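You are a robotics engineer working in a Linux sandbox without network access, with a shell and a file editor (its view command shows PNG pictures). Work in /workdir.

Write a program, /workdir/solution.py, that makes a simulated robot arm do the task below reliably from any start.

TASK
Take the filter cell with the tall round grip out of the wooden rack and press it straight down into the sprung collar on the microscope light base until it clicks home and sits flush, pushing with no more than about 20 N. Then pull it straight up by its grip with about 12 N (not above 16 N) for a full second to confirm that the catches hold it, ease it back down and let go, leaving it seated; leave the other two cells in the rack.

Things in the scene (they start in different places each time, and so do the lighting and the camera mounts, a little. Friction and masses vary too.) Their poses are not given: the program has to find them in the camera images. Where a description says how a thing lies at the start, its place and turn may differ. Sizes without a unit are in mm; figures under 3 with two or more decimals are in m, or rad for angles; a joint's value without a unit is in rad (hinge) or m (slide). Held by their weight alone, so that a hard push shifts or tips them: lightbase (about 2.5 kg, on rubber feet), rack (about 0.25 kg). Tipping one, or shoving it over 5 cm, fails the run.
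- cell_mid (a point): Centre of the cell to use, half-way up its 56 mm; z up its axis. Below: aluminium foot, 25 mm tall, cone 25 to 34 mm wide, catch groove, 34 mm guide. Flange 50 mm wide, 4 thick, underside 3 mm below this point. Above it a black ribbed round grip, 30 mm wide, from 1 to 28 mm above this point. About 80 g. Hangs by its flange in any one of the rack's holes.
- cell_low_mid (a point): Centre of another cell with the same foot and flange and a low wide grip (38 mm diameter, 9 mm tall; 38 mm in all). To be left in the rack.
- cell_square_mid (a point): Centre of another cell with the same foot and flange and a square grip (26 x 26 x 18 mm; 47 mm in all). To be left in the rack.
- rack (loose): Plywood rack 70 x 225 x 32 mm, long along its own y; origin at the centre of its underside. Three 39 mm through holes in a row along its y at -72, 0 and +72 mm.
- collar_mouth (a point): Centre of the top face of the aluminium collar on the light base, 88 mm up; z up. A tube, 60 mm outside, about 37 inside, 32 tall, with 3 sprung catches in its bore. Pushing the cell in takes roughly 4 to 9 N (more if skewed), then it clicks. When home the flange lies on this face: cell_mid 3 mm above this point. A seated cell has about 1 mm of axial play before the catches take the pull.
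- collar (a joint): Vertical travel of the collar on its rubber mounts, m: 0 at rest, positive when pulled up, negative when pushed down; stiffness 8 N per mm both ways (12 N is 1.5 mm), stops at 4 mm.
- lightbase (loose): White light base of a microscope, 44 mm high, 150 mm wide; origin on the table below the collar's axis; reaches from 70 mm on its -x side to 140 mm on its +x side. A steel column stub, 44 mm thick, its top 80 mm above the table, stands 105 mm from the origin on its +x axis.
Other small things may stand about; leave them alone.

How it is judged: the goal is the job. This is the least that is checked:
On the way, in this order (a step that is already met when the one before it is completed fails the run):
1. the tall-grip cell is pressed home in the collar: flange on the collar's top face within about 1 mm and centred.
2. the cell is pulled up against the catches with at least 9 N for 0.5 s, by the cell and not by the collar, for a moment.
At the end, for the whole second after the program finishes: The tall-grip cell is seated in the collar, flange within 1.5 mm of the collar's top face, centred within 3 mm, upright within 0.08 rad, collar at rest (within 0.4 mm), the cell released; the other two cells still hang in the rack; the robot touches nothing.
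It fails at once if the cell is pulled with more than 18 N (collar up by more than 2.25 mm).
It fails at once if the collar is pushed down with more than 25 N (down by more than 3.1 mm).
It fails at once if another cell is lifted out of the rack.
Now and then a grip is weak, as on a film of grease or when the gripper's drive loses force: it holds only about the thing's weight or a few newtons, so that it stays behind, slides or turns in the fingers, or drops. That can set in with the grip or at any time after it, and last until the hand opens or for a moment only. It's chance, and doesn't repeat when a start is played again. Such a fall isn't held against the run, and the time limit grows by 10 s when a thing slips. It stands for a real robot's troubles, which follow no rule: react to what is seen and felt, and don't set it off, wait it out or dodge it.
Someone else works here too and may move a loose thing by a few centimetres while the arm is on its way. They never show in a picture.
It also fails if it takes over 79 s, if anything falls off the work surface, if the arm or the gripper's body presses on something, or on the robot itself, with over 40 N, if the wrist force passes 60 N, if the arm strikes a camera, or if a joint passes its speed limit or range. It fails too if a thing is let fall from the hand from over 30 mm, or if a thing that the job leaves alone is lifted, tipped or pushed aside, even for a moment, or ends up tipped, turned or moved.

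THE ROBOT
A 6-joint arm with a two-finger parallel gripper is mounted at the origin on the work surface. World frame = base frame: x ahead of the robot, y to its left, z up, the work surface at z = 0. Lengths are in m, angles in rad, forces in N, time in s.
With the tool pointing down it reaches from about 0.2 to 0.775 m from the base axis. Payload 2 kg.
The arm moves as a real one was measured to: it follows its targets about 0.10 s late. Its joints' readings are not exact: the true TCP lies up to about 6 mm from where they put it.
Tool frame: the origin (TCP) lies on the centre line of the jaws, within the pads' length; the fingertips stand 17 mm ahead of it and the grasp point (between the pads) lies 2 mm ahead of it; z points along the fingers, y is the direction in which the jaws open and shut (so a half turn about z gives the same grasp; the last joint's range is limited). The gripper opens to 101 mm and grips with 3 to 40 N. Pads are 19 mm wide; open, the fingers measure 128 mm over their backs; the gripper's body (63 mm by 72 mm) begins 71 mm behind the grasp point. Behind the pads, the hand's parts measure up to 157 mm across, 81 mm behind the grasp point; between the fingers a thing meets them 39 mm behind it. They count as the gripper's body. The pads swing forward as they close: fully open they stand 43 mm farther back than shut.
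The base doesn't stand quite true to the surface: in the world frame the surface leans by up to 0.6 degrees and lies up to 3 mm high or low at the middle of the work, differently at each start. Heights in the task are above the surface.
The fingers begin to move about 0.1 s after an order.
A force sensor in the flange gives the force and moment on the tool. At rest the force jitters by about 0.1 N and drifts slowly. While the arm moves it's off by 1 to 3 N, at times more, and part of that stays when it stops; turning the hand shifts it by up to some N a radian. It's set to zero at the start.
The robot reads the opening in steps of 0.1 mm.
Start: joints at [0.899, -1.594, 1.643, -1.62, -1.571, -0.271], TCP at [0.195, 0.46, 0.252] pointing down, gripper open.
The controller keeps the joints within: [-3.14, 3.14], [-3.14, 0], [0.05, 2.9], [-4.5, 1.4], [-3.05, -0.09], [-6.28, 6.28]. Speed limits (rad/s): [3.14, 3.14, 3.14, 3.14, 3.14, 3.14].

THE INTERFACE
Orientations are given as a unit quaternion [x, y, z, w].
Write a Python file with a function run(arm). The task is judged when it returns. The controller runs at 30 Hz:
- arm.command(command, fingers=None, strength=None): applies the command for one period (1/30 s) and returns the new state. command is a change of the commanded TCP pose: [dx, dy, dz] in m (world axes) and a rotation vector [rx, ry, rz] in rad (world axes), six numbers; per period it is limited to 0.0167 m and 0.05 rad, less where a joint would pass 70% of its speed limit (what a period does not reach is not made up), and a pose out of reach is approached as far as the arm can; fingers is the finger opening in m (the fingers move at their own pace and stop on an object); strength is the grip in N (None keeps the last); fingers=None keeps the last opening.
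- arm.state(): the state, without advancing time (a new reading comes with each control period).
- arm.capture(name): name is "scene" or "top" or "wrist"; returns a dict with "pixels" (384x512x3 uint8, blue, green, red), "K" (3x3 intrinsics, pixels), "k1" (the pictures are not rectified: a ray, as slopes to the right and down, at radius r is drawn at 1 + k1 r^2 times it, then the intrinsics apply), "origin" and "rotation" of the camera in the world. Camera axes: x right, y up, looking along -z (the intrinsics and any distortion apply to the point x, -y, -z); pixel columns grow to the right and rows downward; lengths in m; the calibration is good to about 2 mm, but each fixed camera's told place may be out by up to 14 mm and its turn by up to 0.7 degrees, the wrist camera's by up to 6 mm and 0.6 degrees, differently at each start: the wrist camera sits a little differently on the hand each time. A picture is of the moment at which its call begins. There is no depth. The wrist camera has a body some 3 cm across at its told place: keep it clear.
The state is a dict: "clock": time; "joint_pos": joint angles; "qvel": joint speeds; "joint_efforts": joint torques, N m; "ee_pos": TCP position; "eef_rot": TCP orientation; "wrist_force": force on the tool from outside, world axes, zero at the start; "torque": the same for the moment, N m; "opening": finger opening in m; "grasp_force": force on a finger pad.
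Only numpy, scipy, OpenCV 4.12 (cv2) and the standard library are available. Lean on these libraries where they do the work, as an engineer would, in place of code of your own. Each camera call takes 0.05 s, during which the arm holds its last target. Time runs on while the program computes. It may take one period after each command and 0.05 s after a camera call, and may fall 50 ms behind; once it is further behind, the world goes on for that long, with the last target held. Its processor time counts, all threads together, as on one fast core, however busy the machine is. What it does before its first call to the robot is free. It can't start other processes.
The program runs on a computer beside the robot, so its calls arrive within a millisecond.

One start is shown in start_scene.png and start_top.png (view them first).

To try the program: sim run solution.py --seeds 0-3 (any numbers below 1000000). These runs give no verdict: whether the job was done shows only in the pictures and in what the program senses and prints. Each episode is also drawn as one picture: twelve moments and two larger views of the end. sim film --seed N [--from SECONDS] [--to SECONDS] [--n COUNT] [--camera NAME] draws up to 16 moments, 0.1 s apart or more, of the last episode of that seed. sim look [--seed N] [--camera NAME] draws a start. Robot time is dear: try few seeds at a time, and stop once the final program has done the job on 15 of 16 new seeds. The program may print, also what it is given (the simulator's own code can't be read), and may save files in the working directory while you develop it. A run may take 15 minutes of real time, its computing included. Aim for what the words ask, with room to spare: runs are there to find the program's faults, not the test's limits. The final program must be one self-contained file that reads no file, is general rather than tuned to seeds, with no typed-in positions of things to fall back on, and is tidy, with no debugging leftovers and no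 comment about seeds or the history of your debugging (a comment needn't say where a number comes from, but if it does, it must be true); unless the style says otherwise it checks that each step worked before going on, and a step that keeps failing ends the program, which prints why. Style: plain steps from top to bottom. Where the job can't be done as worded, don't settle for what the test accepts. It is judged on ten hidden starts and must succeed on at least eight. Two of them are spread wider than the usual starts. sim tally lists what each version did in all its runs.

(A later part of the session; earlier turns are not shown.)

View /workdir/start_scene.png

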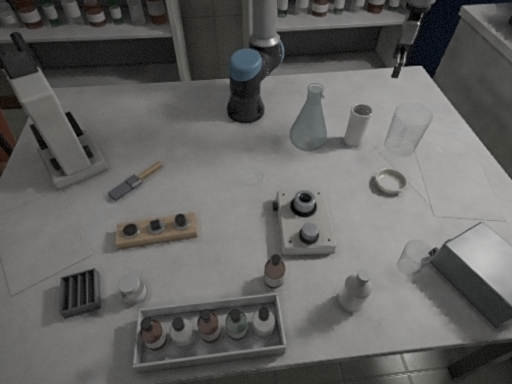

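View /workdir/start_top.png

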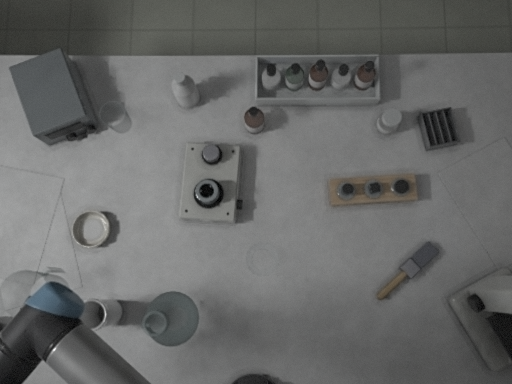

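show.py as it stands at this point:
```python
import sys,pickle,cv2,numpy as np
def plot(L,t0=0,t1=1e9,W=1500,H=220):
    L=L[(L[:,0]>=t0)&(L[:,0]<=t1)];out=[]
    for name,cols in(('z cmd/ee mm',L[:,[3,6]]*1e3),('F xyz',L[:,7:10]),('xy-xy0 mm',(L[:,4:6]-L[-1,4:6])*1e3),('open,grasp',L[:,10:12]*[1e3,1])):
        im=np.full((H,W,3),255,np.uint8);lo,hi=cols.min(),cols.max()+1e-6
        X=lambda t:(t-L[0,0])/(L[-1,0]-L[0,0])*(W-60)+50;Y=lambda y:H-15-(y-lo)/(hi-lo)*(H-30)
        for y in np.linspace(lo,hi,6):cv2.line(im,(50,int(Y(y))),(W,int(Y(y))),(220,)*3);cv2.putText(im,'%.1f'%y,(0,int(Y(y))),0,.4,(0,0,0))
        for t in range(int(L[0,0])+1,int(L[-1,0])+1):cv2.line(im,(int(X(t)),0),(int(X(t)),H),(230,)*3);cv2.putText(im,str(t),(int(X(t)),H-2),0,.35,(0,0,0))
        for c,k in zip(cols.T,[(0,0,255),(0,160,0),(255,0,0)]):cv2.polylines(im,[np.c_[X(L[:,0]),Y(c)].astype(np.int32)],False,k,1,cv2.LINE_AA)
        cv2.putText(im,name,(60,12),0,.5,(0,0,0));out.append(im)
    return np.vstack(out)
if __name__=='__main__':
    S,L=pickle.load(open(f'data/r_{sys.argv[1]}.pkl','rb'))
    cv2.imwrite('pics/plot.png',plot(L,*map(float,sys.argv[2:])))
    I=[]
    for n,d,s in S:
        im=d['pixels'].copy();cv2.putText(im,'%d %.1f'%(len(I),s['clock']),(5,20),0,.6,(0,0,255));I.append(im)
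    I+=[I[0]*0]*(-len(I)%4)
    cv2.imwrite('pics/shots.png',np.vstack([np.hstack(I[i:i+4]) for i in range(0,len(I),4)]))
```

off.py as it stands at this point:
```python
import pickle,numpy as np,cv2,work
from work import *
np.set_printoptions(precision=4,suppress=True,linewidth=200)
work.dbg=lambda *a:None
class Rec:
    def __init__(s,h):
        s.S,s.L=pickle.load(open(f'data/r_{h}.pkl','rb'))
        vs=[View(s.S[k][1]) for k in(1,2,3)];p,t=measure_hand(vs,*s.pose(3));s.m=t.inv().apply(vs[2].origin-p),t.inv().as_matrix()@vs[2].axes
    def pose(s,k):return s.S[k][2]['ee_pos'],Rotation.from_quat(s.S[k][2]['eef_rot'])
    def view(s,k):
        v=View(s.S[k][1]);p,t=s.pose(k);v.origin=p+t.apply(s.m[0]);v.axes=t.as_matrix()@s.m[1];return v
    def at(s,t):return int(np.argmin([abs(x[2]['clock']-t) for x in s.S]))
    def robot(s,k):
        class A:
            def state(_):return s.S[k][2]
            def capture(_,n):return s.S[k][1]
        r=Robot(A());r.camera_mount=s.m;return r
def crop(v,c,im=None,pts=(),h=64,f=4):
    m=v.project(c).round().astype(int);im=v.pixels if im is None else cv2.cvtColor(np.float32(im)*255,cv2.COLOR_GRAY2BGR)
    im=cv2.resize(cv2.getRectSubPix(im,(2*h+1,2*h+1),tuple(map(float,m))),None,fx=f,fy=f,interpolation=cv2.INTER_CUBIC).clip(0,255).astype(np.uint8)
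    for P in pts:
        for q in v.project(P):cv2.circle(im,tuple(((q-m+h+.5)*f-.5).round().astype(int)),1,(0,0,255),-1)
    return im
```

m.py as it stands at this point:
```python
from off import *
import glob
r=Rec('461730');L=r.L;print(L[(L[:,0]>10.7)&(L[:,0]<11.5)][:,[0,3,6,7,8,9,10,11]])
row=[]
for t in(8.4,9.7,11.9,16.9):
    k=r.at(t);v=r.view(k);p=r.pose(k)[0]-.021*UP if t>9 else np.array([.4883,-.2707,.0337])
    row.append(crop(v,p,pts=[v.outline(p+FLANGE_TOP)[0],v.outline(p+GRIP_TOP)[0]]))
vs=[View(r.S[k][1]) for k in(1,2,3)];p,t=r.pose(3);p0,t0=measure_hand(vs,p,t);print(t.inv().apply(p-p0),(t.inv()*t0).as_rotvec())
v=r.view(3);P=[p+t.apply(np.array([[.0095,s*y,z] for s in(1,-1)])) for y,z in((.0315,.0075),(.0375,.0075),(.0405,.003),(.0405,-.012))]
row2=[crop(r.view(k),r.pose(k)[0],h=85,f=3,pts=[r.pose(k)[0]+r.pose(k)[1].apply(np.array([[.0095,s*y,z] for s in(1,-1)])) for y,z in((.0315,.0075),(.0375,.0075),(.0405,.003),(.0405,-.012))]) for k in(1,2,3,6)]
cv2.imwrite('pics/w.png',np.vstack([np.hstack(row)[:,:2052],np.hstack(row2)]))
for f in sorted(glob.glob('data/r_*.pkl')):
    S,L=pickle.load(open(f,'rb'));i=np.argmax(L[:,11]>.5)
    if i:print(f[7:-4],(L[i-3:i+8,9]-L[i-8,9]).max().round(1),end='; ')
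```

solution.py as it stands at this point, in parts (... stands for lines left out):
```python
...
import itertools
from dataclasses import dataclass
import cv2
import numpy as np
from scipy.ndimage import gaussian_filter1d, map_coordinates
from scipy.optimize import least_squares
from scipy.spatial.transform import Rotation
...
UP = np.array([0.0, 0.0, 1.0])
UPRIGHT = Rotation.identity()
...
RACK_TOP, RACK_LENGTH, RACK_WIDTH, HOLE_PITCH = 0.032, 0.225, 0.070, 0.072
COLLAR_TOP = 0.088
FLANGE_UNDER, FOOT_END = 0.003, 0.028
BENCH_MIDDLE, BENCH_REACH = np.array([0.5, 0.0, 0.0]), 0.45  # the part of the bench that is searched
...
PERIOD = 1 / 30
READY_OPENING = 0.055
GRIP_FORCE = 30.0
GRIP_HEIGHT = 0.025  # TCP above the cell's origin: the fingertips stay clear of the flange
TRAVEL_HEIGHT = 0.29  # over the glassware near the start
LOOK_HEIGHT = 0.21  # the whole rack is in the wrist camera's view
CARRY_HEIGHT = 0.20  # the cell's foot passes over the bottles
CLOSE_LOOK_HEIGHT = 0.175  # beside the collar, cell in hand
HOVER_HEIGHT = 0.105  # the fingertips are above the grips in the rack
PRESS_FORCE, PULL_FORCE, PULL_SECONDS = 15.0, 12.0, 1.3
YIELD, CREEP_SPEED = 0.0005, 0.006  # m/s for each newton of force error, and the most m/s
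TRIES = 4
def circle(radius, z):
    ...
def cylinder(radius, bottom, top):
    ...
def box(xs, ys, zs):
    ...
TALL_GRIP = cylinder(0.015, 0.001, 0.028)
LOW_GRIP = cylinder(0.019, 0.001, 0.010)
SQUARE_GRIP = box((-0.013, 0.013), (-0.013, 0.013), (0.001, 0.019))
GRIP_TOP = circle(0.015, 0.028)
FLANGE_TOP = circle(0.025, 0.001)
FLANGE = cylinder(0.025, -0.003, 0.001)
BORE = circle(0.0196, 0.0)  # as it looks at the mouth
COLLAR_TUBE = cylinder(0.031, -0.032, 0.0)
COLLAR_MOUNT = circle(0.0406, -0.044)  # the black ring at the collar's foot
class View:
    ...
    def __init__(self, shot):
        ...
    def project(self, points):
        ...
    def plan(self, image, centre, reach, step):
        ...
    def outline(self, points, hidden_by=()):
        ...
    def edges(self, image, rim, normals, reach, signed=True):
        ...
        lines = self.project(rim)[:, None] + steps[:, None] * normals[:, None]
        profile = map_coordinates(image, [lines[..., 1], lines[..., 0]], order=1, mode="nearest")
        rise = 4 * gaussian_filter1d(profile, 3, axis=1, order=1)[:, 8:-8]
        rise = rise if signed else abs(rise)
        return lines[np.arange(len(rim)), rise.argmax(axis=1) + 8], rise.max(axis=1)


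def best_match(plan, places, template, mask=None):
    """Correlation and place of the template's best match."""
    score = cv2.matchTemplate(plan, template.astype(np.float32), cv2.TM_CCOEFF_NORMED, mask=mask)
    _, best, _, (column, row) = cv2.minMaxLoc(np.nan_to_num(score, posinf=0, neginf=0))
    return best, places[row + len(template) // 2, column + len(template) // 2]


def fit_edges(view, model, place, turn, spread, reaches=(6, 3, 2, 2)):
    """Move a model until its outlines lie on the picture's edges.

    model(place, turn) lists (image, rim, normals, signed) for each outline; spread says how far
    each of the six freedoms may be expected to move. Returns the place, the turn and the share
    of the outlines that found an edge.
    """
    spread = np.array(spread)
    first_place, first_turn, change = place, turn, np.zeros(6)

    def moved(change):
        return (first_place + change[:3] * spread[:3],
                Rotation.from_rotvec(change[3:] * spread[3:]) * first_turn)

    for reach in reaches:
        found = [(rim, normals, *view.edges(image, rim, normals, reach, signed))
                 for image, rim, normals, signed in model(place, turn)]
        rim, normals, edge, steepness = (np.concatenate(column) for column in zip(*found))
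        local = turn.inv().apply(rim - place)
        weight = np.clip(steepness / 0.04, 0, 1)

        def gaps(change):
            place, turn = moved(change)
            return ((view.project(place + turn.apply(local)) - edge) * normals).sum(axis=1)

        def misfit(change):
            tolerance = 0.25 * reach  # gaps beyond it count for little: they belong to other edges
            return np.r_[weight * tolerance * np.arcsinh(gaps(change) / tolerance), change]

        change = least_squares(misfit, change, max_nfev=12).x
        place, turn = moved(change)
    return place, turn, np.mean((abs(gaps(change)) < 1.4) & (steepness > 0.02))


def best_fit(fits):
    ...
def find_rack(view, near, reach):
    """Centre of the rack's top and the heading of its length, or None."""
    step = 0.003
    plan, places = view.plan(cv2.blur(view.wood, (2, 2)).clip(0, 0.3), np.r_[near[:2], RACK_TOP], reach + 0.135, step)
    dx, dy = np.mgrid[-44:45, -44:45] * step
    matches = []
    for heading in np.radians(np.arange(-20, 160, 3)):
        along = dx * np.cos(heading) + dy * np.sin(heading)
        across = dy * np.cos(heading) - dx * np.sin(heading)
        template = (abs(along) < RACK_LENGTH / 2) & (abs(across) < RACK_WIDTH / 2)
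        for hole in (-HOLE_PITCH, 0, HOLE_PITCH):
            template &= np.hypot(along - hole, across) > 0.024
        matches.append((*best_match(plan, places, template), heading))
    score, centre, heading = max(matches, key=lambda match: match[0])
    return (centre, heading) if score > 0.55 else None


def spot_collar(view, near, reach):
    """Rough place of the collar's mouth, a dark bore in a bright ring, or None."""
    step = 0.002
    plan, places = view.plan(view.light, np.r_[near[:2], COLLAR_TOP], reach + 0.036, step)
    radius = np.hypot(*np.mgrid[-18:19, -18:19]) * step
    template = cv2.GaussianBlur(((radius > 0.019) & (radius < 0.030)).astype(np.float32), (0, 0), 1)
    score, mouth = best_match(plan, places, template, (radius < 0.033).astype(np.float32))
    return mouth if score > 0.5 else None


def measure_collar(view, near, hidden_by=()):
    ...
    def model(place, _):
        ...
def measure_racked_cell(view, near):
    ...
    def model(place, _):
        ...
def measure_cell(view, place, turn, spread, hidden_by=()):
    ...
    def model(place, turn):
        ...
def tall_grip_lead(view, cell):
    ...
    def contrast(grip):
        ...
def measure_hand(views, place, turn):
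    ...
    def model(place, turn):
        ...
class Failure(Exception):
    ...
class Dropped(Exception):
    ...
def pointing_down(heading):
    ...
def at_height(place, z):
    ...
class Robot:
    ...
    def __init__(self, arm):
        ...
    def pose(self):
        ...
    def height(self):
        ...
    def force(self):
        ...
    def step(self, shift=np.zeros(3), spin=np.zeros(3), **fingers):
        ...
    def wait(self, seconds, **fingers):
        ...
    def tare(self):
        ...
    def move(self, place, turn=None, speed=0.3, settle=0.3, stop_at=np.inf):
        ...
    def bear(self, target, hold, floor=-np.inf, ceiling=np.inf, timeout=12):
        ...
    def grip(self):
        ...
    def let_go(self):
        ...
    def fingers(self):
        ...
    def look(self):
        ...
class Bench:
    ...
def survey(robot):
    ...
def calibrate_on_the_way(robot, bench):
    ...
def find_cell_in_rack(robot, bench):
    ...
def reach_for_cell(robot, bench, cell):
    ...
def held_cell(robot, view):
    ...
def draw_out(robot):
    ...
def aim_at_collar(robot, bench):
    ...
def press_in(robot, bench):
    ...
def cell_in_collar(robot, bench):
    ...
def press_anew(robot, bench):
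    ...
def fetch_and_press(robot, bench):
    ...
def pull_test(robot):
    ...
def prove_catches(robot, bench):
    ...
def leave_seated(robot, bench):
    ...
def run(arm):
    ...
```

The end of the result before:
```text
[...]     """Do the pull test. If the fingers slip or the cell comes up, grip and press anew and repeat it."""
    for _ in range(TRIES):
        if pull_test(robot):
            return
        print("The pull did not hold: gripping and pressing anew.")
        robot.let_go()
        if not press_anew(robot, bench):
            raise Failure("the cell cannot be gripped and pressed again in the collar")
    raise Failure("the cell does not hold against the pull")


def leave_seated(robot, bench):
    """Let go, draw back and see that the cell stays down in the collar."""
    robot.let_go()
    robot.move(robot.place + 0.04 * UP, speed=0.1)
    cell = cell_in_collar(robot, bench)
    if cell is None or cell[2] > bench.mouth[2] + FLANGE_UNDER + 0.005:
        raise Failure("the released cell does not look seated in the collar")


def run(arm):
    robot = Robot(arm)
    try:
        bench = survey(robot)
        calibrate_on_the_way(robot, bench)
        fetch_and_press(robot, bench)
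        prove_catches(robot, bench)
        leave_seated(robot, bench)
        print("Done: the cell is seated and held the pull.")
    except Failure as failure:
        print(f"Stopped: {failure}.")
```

```bash
cd /workdir; python3 - <<'E'
s=open('solution.py').read()
s=s.replace('''    plan, places = view.plan(cv2.blur(view.wood, (2, 2)).clip(0, 0.3), np.r_[near[:2], RACK_TOP], reach + 0.135, step)
''','''    wood = cv2.blur(view.wood, (2, 2)).clip(0, 0.3)
    plan, places = view.plan(wood, np.r_[near[:2], RACK_TOP], reach + 0.135, step)
''')
open('solution.py','w').write(s)
E
sim run solution.py --seeds 300-307 | grep -v -E "drawn|printed" | sed 's/(forces smoothed.*limit)//'
```

```text
seed 300: ran (9.98 s, 0.32 s of it while the program computed)
  peaks : {'wrist_N': 0.85, 'joint_speed': 0.24}
    Stopped: the tall-grip cell is not to be seen hanging in the rack.
seed 301: ran (33.69 s, 0.46 s of it while the program computed)
  peaks : {'wrist_N': 14.59, 'joint_speed': 0.26}; upsets: ['lightbase was moved 23 mm at 13.4 s']
    Pressed the cell in with 14.6 N.
    Pulled with 11.9 N; the hand rose 3.5 mm.
    Done: the cell is seated and held the pull.
seed 302: ran (36.74 s, 0.47 s of it while the program computed)
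  peaks : {'wrist_N': 13.8, 'joint_speed': 0.28}; upsets: ['lightbase was moved 35 mm at 16.3 s']
    Pressed the cell in with 14.5 N.
    Pulled with 12.0 N; the hand rose 3.4 mm.
    Done: the cell is seated and held the pull.
seed 303: ran (33.61 s, 0.47 s of it while the program computed)
  peaks : {'wrist_N': 13.86, 'joint_speed': 0.4}
    Pressed the cell in with 14.8 N.
    Pulled with 12.1 N; the hand rose 3.3 mm.
    Done: the cell is seated and held the pull.
seed 304: ran (32.82 s, 0.39 s of it while the program computed)
  peaks : {'wrist_N': 14.07, 'joint_speed': 0.22}
    Pressed the cell in with 14.4 N.
    Pulled with 12.1 N; the hand rose 3.5 mm.
    Done: the cell is seated and held the pull.
seed 305: ran (47.3 s, 0.5 s of it while the program computed)
  peaks : {'wrist_N': 15.12, 'joint_speed': 0.26}; upsets: ['lightbase was moved 32 mm at 2.8 s']
    The grip is weak or the cell slid: putting it back.
    Pressed the cell in with 14.8 N.
    Pulled with 11.8 N; the hand rose 3.5 mm.
    Done: the cell is seated and held the pull.
seed 306: ran (33.75 s, 0.45 s of it while the program computed)
  peaks : {'wrist_N': 13.7, 'joint_speed': 0.2}; upsets: ['lightbase was moved 31 mm at 2.7 s']
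    Pressed the cell in with 14.5 N.
    Pulled with 11.8 N; the hand rose 3.6 mm.
    Done: the cell is seated and held the pull.
seed 307: ran (34.46 s, 0.46 s of it while the program computed)
  peaks : {'wrist_N': 14.76, 'joint_speed': 0.37}
    Pressed the cell in with 14.7 N.
    Pulled with 12.1 N; the hand rose 3.6 mm.
    Done: the cell is seated and held the pull.
8 run
```

```bash
cd /workdir; cat work.py tail.py > dev.py; sim run dev.py --seeds 300 | tee o.txt; python3 show.py $(grep ' rec ' o.txt | awk '{print $2}')
```

View /workdir/pics/shots.png

```text
seed 300: ran (10.04 s, 0.28 s of it while the program computed)
  peaks (forces smoothed over 0.04 s; joint_speed as a share of its limit): {'wrist_N': 0.85, 'joint_speed': 0.24}
  printed:
      5.2 fingers 1.0
    Stopped: the tall-grip cell is not to be seen hanging in the rack.
    rec c7a56b
seed 300 drawn, picture: /workdir/pics/film_73_300.png
1 run
```

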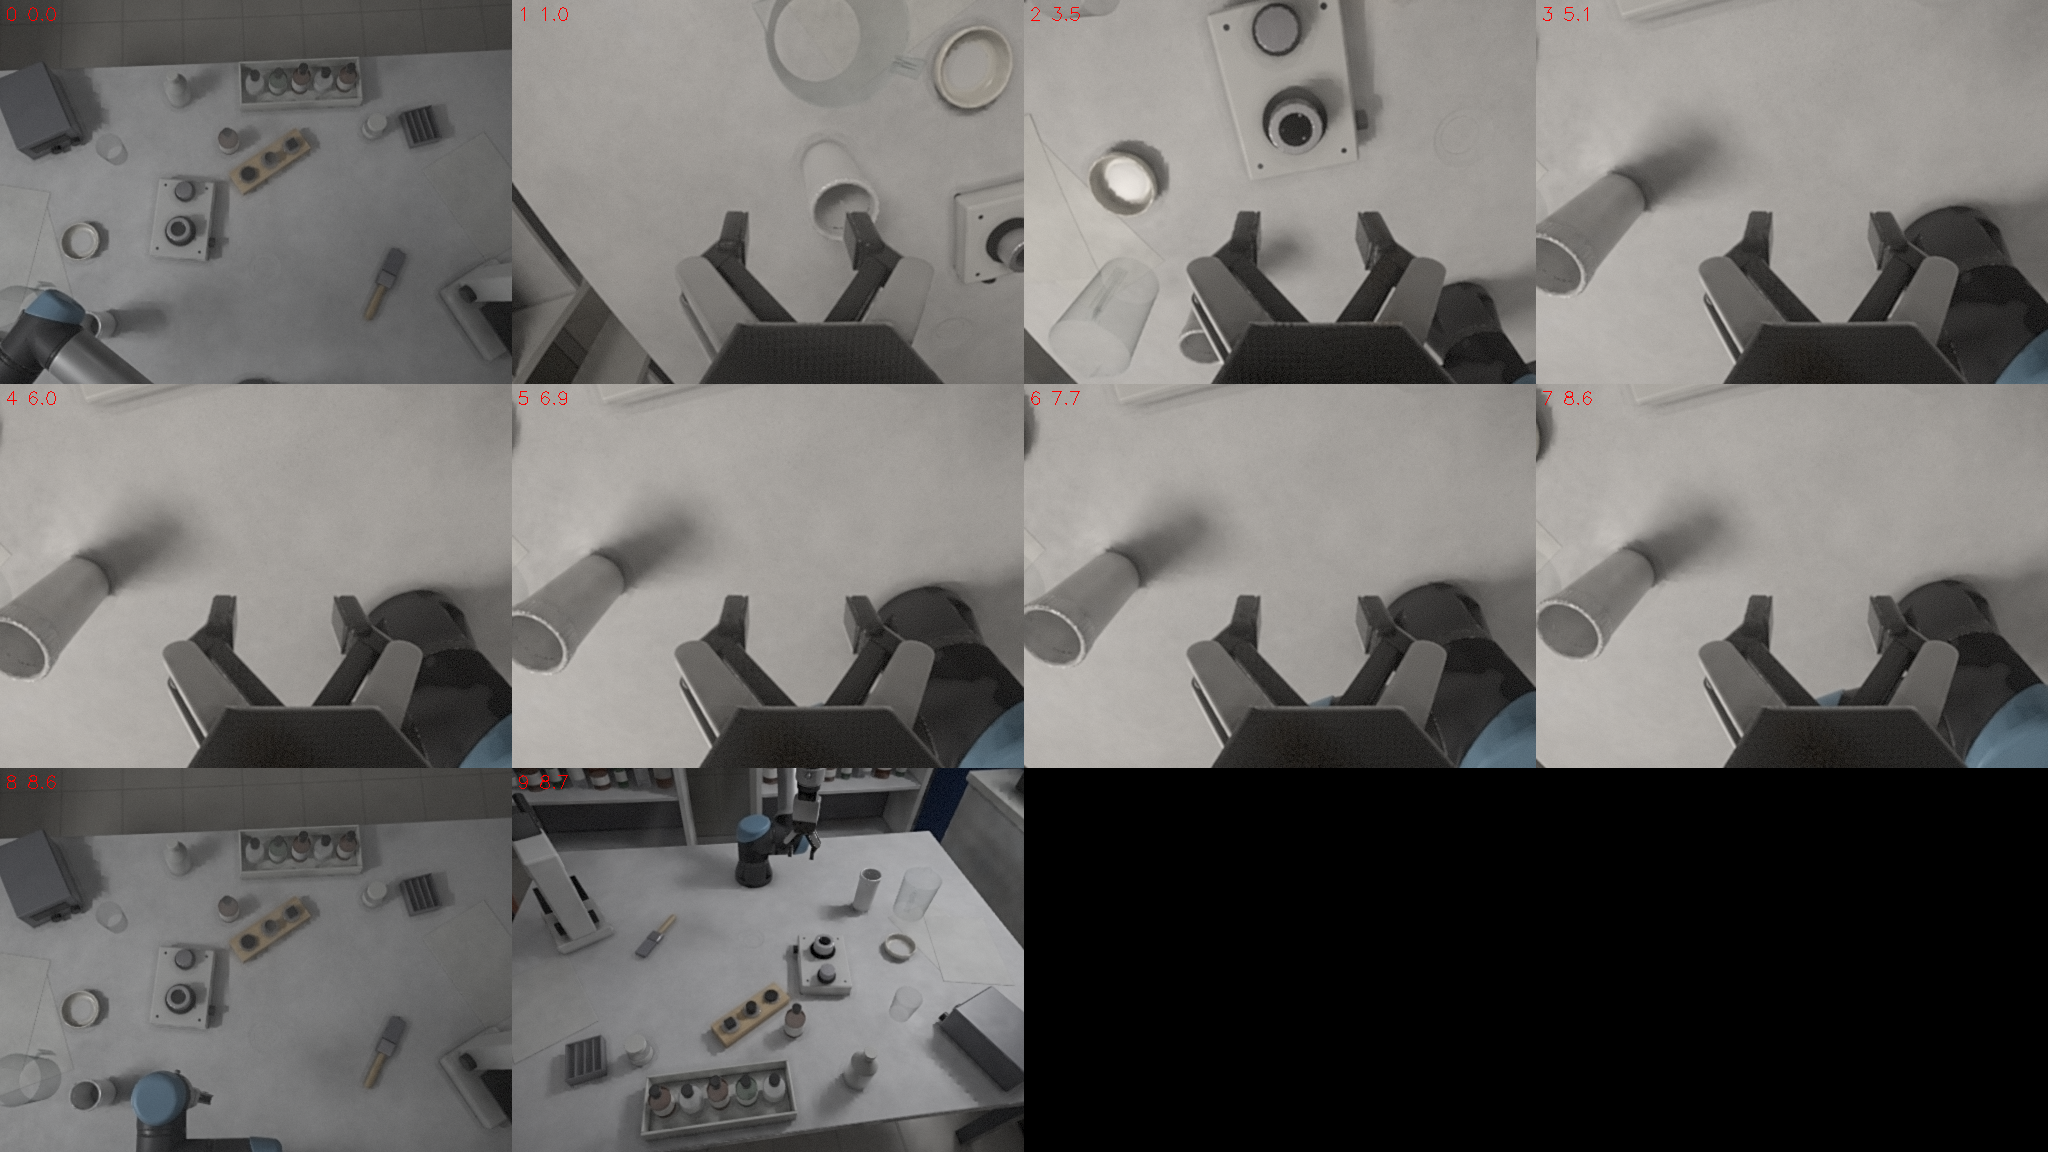

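```bash
cd /workdir; python3 - <<'E'
for f in('solution.py','work.py'):
    s=open(f).read()
    a=s.index('def best_match');b=s.index('def fit_edges')
    s=s[:a]+'''def best_match(plan, places, template, mask=None):
    """Correlation and place of the template's best match.

    Places that show the template with next to no contrast are left out: their correlation is meaningless.
    """
    template = template.astype(np.float32)
    score = cv2.matchTemplate(plan, template, cv2.TM_CCOEFF_NORMED, mask=mask)
    contrast = (cv2.matchTemplate(plan, template, cv2.TM_CCOEFF, mask=mask)
                / cv2.matchTemplate(template, template, cv2.TM_CCOEFF, mask=mask))
    _, best, _, (column, row) = cv2.minMaxLoc(np.where(contrast > 0.08, score, 0))
    return best, places[row + len(template) // 2, column + len(template) // 2]


'''+s[b:]
    open(f,'w').write(s)
E
for s in $(seq 400 459); do sim look --seed $s --camera top >/dev/null; done; ls -t pics | head -2
cat > m.py <<'E'
from off import *
import glob,time,re
np.set_printoptions(precision=3)
bm=work.best_match;LOG=[]
def spy(plan,places,T,mask=None):
    o=bm(plan,places,T,mask);T=T.astype(np.float32)
    c=cv2.matchTemplate(plan,T,cv2.TM_CCOEFF,mask=mask)/cv2.matchTemplate(T,T,cv2.TM_CCOEFF,mask=mask)
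    s=np.where(c>.08,cv2.matchTemplate(plan,T,cv2.TM_CCOEFF_NORMED,mask=mask),0);i,j=np.unravel_index(s.argmax(),s.shape);cc=c[i,j]
    k=12 if mask is not None else 50;s[max(i-k,0):i+k,max(j-k,0):j+k]=0;LOG.append((o[0],cc,s.max()));return o
work.best_match=spy
base=pickle.load(open('data/r_c7a56b.pkl','rb'))[0][0][1]
shots=[pickle.load(open(f,'rb'))[0][0][1] for f in glob.glob('data/r_*.pkl')]
shots+=[dict(base,pixels=cv2.imread(f)) for f in sorted(glob.glob('pics/look*4[0-5][0-9]*.png'))]
R=[];I=[]
for sh in shots:
    v=View(sh);LOG.clear();r=find_rack(v,BENCH_MIDDLE,.45);a=max(LOG);LOG.clear();m=spot_collar(v,BENCH_MIDDLE,.45);R.append([*a,*LOG[0],*r[0][:2],r[1],*m[:2]])
    im=sh['pixels'].copy()
    for p in(r[0],m):cv2.circle(im,tuple(v.project(p).astype(int)),6,(0,0,255),-1)
    I.append(cv2.resize(im[50:300,80:460],None,fx=.53,fy=.53))
R=np.array(R);print(len(R));print(R.min(0));print(R.max(0));print((R[:,3]-R[:,5]).min())
I+=[I[0]*0]*(-len(I)%10);cv2.imwrite('pics/w.png',np.vstack([np.hstack(I[i:i+10]) for i in range(0,len(I),10)]))
E
python3 m.py
```

View /workdir/pics/w.png

```text
look_63.png
look_62.png
27
[ 0.835  0.185  0.     0.753  0.464  0.485  0.356 -0.288  0.803  0.39   0.054]
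[ 0.909  0.249  0.385  0.938  1.562  0.631  0.668 -0.054  2.112  0.662  0.32 ]
0.12151306867599487
```

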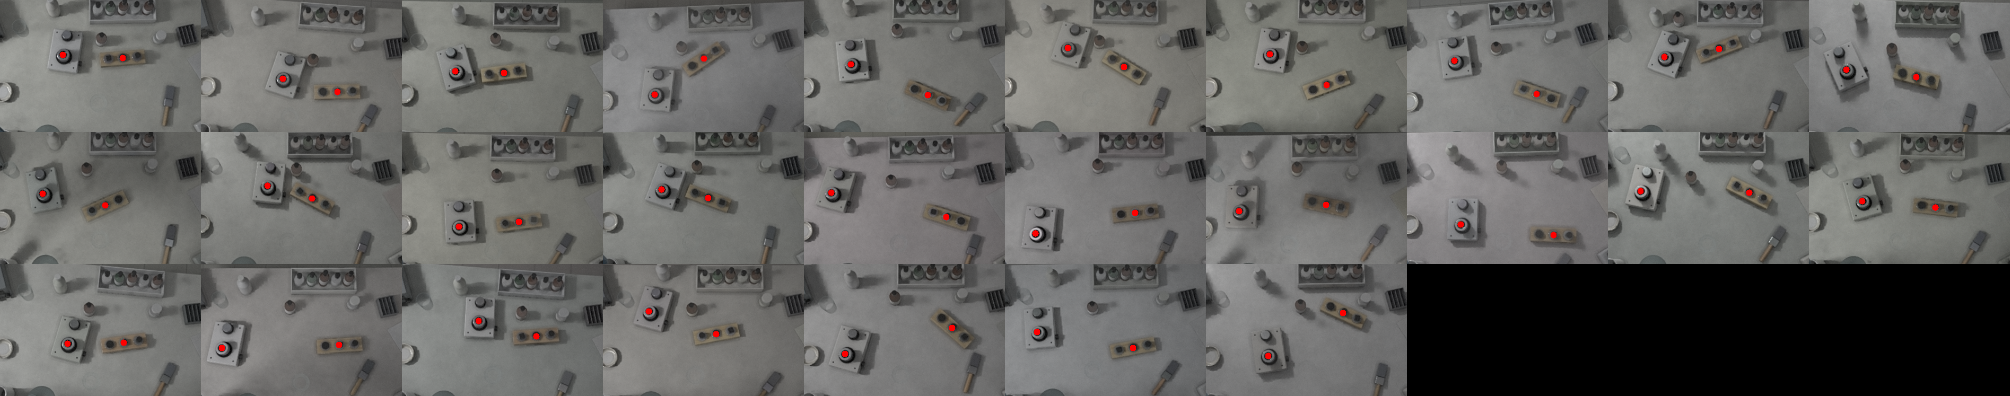

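```bash
cd /workdir; sed -i "s#^shots+=.*#shots=[dict(base,pixels=cv2.imread(f'pics/look_{i}.png')) for i in range(4,64)]#" m.py; cat >> m.py <<'E'
print(np.sort(R[:,3]-R[:,5])[:8])
E
python3 m.py
```

View /workdir/pics/w.png

```text
60
[ 0.788  0.174  0.     0.743  0.399  0.479  0.377 -0.36   0.75   0.428  0.006]
[ 0.902  0.257  0.449  0.95   1.648  0.704  0.683 -0.087  2.269  0.692  0.344]
0.07726669311523438
[0.077 0.128 0.148 0.157 0.159 0.181 0.19  0.2  ]
```

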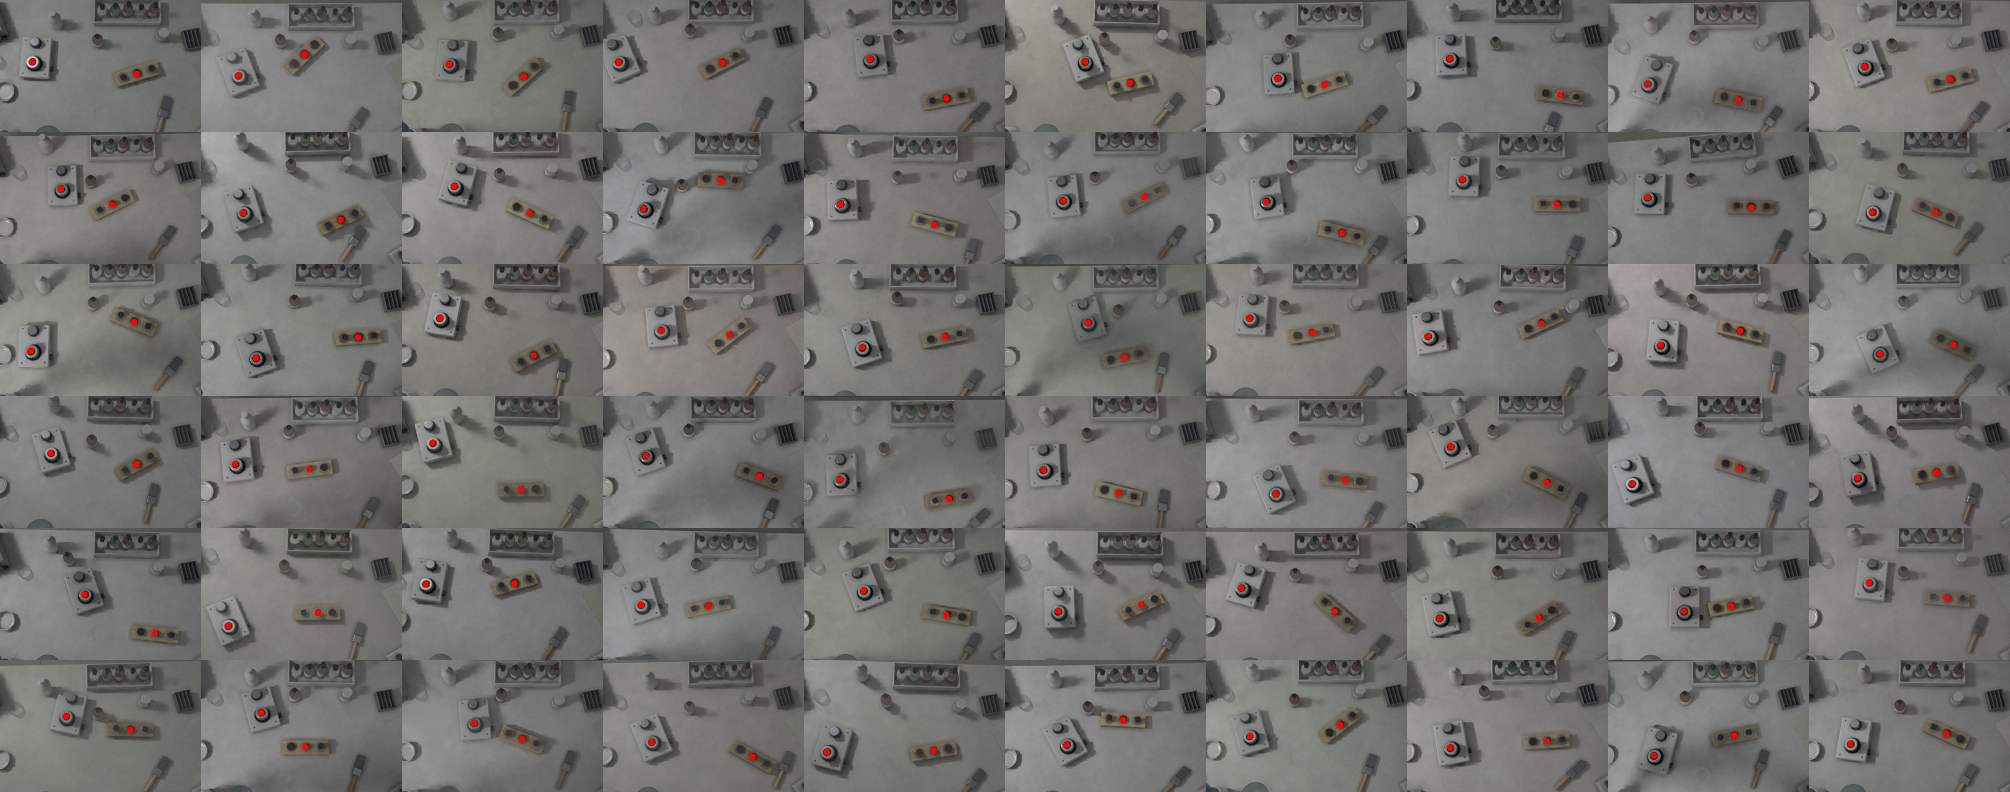

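```bash
cd /workdir; cat > m.py <<'E'
from off import *
import glob
base=pickle.load(open('data/r_c7a56b.pkl','rb'))[0][0][1]
shots=[pickle.load(open(f,'rb'))[0][0][1] for f in glob.glob('data/r_*.pkl')]+[dict(base,pixels=cv2.imread(f'pics/look_{i}.png')) for i in range(4,64)]
radius=np.hypot(*np.mgrid[-18:19,-18:19])*.002
out={}
for sh in shots:
    v=View(sh);plan,places=v.plan(v.light,np.r_[.5,0,.088],.486,.002);m=spot_collar(v,BENCH_MIDDLE,.45);P=places[18:-18,18:-18]
    near=np.linalg.norm(P-m,axis=2)<.025
    for mr in(.031,.032,.033,.035):
      for ro in(.030,.032):
        T=cv2.GaussianBlur(((radius>.019)&(radius<ro)).astype(np.float32),(0,0),1);M=(radius<mr).astype(np.float32)
        c=cv2.matchTemplate(plan,T,cv2.TM_CCOEFF,mask=M)/cv2.matchTemplate(T,T,cv2.TM_CCOEFF,mask=M);s=cv2.matchTemplate(plan,T,cv2.TM_CCOEFF_NORMED,mask=M)
        for mc in(.08,.2):
            q=np.where(c>mc,s,0);o=np.where(near,0,q);i,j=np.unravel_index(o.argmax(),o.shape)
            out.setdefault((mr,ro,mc),[]).append((q[near].max()-o.max(),q[near].max(),c[i,j],*P[i,j,:2]))
for k,x in out.items():
    x=np.array(sorted(x));print(k,x[:4,0].round(2),np.median(x[:,0]).round(2),x[0,1:].round(2),x[1,1:].round(2))
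E
python3 m.py
```

```text
(0.031, 0.03, 0.08) [-0.02  0.01  0.02  0.06] 0.15 [ 0.86  0.38  0.5  -0.34] [ 0.89  0.46  0.39 -0.28]
(0.031, 0.03, 0.2) [-0.02  0.01  0.02  0.06] 0.15 [ 0.86  0.38  0.5  -0.34] [ 0.89  0.46  0.39 -0.28]
(0.031, 0.032, 0.08) [-0.05 -0.04 -0.03 -0.02] 0.06 [ 0.9   0.39  0.5  -0.34] [ 0.9   0.46  0.39 -0.28]
(0.031, 0.032, 0.2) [-0.05 -0.04 -0.03 -0.02] 0.06 [ 0.9   0.39  0.5  -0.34] [ 0.9   0.46  0.39 -0.28]
(0.032, 0.03, 0.08) [0.01 0.05 0.07 0.09] 0.21 [ 0.83  0.36  0.5  -0.34] [ 0.87  0.43  0.39 -0.28]
(0.032, 0.03, 0.2) [0.01 0.05 0.07 0.09] 0.21 [ 0.83  0.36  0.5  -0.34] [ 0.87  0.43  0.39 -0.28]
(0.032, 0.032, 0.08) [-0.05 -0.04 -0.01 -0.  ] 0.08 [ 0.89  0.39  0.5  -0.34] [ 0.89  0.47  0.39 -0.28]
(0.032, 0.032, 0.2) [-0.05 -0.04 -0.01 -0.  ] 0.08 [ 0.89  0.39  0.5  -0.34] [ 0.89  0.47  0.39 -0.28]
(0.033, 0.03, 0.08) [0.08 0.12 0.13 0.15] 0.27 [ 0.77  0.3   0.5  -0.34] [ 0.75  0.33  0.86 -0.21]
(0.033, 0.03, 0.2) [0.08 0.12 0.13 0.15] 0.28 [ 0.77  0.3   0.5  -0.34] [ 0.75  0.33  0.86 -0.21]
(0.033, 0.032, 0.08) [-0.    0.01  0.04  0.04] 0.15 [ 0.86  0.36  0.5  -0.34] [ 0.87  0.43  0.39 -0.28]
(0.033, 0.032, 0.2) [-0.    0.01  0.04  0.04] 0.15 [ 0.86  0.36  0.5  -0.34] [ 0.87  0.43  0.39 -0.28]
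(0.035, 0.03, 0.08) [0.09 0.11 0.12 0.13] 0.33 [0.67 0.14 0.22 0.25] [0.71 0.15 0.2  0.23]
(0.035, 0.03, 0.2) [0.13 0.16 0.16 0.16] 0.33 [ 0.64  0.26  0.86 -0.21] [ 0.68  0.22  0.5  -0.34]
(0.035, 0.032, 0.08) [0.07 0.09 0.09 0.11] 0.24 [ 0.75  0.28  0.5  -0.34] [ 0.7   0.3   0.86 -0.21]
(0.035, 0.032, 0.2) [0.07 0.09 0.11 0.11] 0.25 [ 0.75  0.28  0.5  -0.34] [ 0.7   0.3   0.86 -0.21]
```

```bash
cd /workdir; sed -i 's/(radius < 0.033)/(radius < 0.034)/' solution.py work.py; sed -i 's/for mr in(.031,.032,.033,.035)/for mr in(.034,)/; s/for ro in(.030,.032)/for ro in(.030,)/' m.py; python3 m.py; sim run solution.py --seeds 500-507 | grep -v -E "drawn|printed" | sed 's/(forces smoothed.*limit)//'
```

```text
(0.034, 0.03, 0.08) [0.1  0.13 0.16 0.16] 0.29 [ 0.75  0.28  0.5  -0.34] [ 0.73  0.31  0.86 -0.21]
(0.034, 0.03, 0.2) [0.1  0.13 0.16 0.16] 0.29 [ 0.75  0.28  0.5  -0.34] [ 0.73  0.31  0.86 -0.21]
seed 500: ran (36.45 s, 0.65 s of it while the program computed)
  peaks : {'wrist_N': 13.18, 'joint_speed': 0.26}; upsets: ['lightbase was moved 22 mm at 15.7 s']
    Pressed the cell in with 14.3 N.
    Pulled with 12.2 N; the hand rose 3.5 mm.
    Done: the cell is seated and held the pull.
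seed 501: ran (45.53 s, 0.88 s of it while the program computed)
  peaks : {'wrist_N': 13.58, 'joint_speed': 0.32}
    The grip is weak or the cell slid: putting it back.
    Pressed the cell in with 14.7 N.
    Pulled with 12.0 N; the hand rose 3.6 mm.
    Done: the cell is seated and held the pull.
seed 502: ran (32.09 s, 0.66 s of it while the program computed)
  peaks : {'wrist_N': 14.19, 'joint_speed': 0.4}; upsets: ['lightbase was moved 20 mm at 4.8 s']
    Pressed the cell in with 14.4 N.
    Pulled with 11.8 N; the hand rose 3.5 mm.
    Done: the cell is seated and held the pull.
seed 503: ran (34.53 s, 0.63 s of it while the program computed)
  peaks : {'wrist_N': 13.69, 'joint_speed': 0.25}
    Pressed the cell in with 14.3 N.
    Pulled with 11.9 N; the hand rose 3.5 mm.
    Done: the cell is seated and held the pull.
seed 504: ran (31.87 s, 0.64 s of it while the program computed)
  peaks : {'wrist_N': 14.05, 'joint_speed': 0.47}
    Pressed the cell in with 14.7 N.
    Pulled with 12.2 N; the hand rose 3.4 mm.
    Done: the cell is seated and held the pull.
seed 505: ran (35.02 s, 0.65 s of it while the program computed)
  peaks : {'wrist_N': 13.73, 'joint_speed': 0.25}
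    Pressed the cell in with 14.8 N.
    Pulled with 11.9 N; the hand rose 3.4 mm.
    Done: the cell is seated and held the pull.
seed 506: ran (42.43 s, 0.68 s of it while the program computed)
  peaks : {'wrist_N': 14.45, 'joint_speed': 0.19}; upsets: ['lightbase was moved 34 mm at 13.9 s']
    Pressed the cell in with 14.4 N.
    Pulled with 1.9 N; the hand rose 7.1 mm.
    The pull did not hold: gripping and pressing anew.
    Pulled with 12.1 N; the hand rose 3.6 mm.
    Done: the cell is seated and held the pull.
seed 507: ran (32.31 s, 0.64 s of it while the program computed)
  peaks : {'wrist_N': 13.27, 'joint_speed': 0.25}
    Pressed the cell in with 14.2 N.
    Pulled with 11.9 N; the hand rose 3.5 mm.
    Done: the cell is seated and held the pull.
8 run
```

```bash
cd /workdir; sim run solution.py --seeds 508-515 | grep -v -E "drawn|printed" | sed 's/(forces smoothed.*limit)//'; sim tally | tail -4; cat > m.py <<'E'
import glob,cv2,numpy as np,os
I=[]
for s in range(500,516):
    im=cv2.imread(max(glob.glob(f'pics/film_*_{s}.png'),key=os.path.getmtime))
    I.append(np.hstack([cv2.resize(im[760:985,210:450],(240,225)),im[450:675,930:1200]]))
cv2.imwrite('pics/w.png',np.vstack([np.hstack(I[i:i+4]) for i in range(0,16,4)]))
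E
python3 m.py
```

View /workdir/pics/w.png

```text
seed 508: ran (36.28 s, 0.76 s of it while the program computed)
  peaks : {'wrist_N': 13.86, 'joint_speed': 0.26}; upsets: ['lightbase was moved 34 mm at 16.1 s']
    Pressed the cell in with 14.5 N.
    Pulled with 12.1 N; the hand rose 3.5 mm.
    Done: the cell is seated and held the pull.
seed 509: ran (35.4 s, 0.75 s of it while the program computed)
  peaks : {'wrist_N': 14.03, 'joint_speed': 0.24}
    Pressed the cell in with 14.6 N.
    Pulled with 11.9 N; the hand rose 3.5 mm.
    Done: the cell is seated and held the pull.
seed 510: ran (34.24 s, 0.76 s of it while the program computed)
  peaks : {'wrist_N': 14.1, 'joint_speed': 0.33}
    Pressed the cell in with 14.3 N.
    Pulled with 12.1 N; the hand rose 3.4 mm.
    Done: the cell is seated and held the pull.
seed 511: ran (33.31 s, 0.64 s of it while the program computed)
  peaks : {'wrist_N': 13.72, 'joint_speed': 0.25}
    Pressed the cell in with 14.1 N.
    Pulled with 12.0 N; the hand rose 3.6 mm.
    Done: the cell is seated and held the pull.
seed 512: ran (35.55 s, 0.62 s of it while the program computed)
  peaks : {'wrist_N': 13.18, 'joint_speed': 0.3}
    Pressed the cell in with 15.0 N.
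    Pulled with 11.8 N; the hand rose 3.4 mm.
    Done: the cell is seated and held the pull.
seed 513: ran (31.93 s, 0.63 s of it while the program computed)
  peaks : {'wrist_N': 13.16, 'joint_speed': 0.34}; upsets: ['lightbase was moved 31 mm at 7.3 s']
    Pressed the cell in with 14.5 N.
    Pulled with 12.0 N; the hand rose 3.5 mm.
    Done: the cell is seated and held the pull.
seed 514: ran (34.21 s, 0.64 s of it while the program computed)
  peaks : {'wrist_N': 13.74, 'joint_speed': 0.22}
    Pressed the cell in with 14.8 N.
    Pulled with 11.9 N; the hand rose 3.5 mm.
    Done: the cell is seated and held the pull.
seed 515: ran (31.52 s, 0.68 s of it while the program computed)
  peaks : {'wrist_N': 13.47, 'joint_speed': 0.28}
    Pressed the cell in with 14.6 N.
    Pulled with 11.9 N; the hand rose 3.5 mm.
    Done: the cell is seated and held the pull.
8 run
version 15, dev.py: 2 runs, on seeds 203-204; peak wrist force 14 N, highest fall 0 mm, largest shift of a thing to be left alone 0 mm
version 16, solution.py: 8 runs, on seeds 300-307; peak wrist force 15 N, highest fall 0 mm, largest shift of a thing to be left alone 0 mm
version 17, dev.py: 1 runs, on seeds 300; peak wrist force 1 N, highest fall 0 mm, largest shift of a thing to be left alone 0 mm
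version 18, solution.py as it stands: 16 runs, on seeds 500-515; peak wrist force 14 N, highest fall 0 mm, largest shift of a thing to be left alone 0 mm
```

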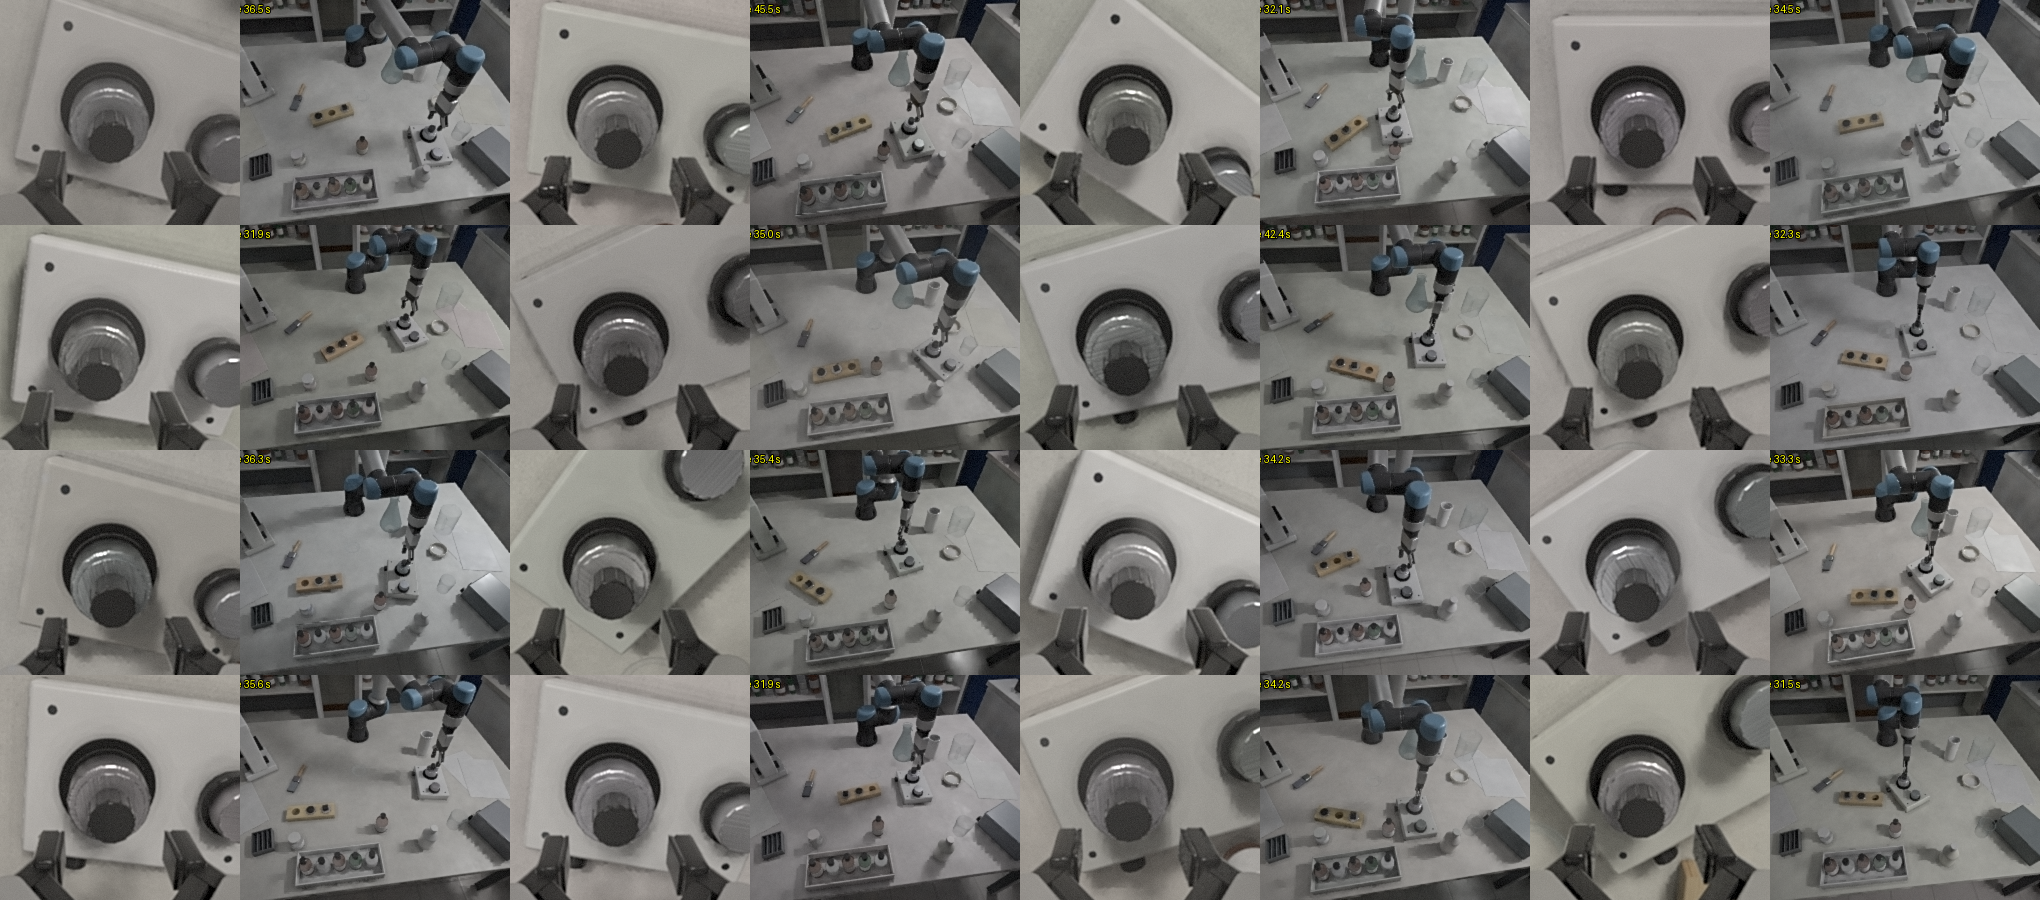

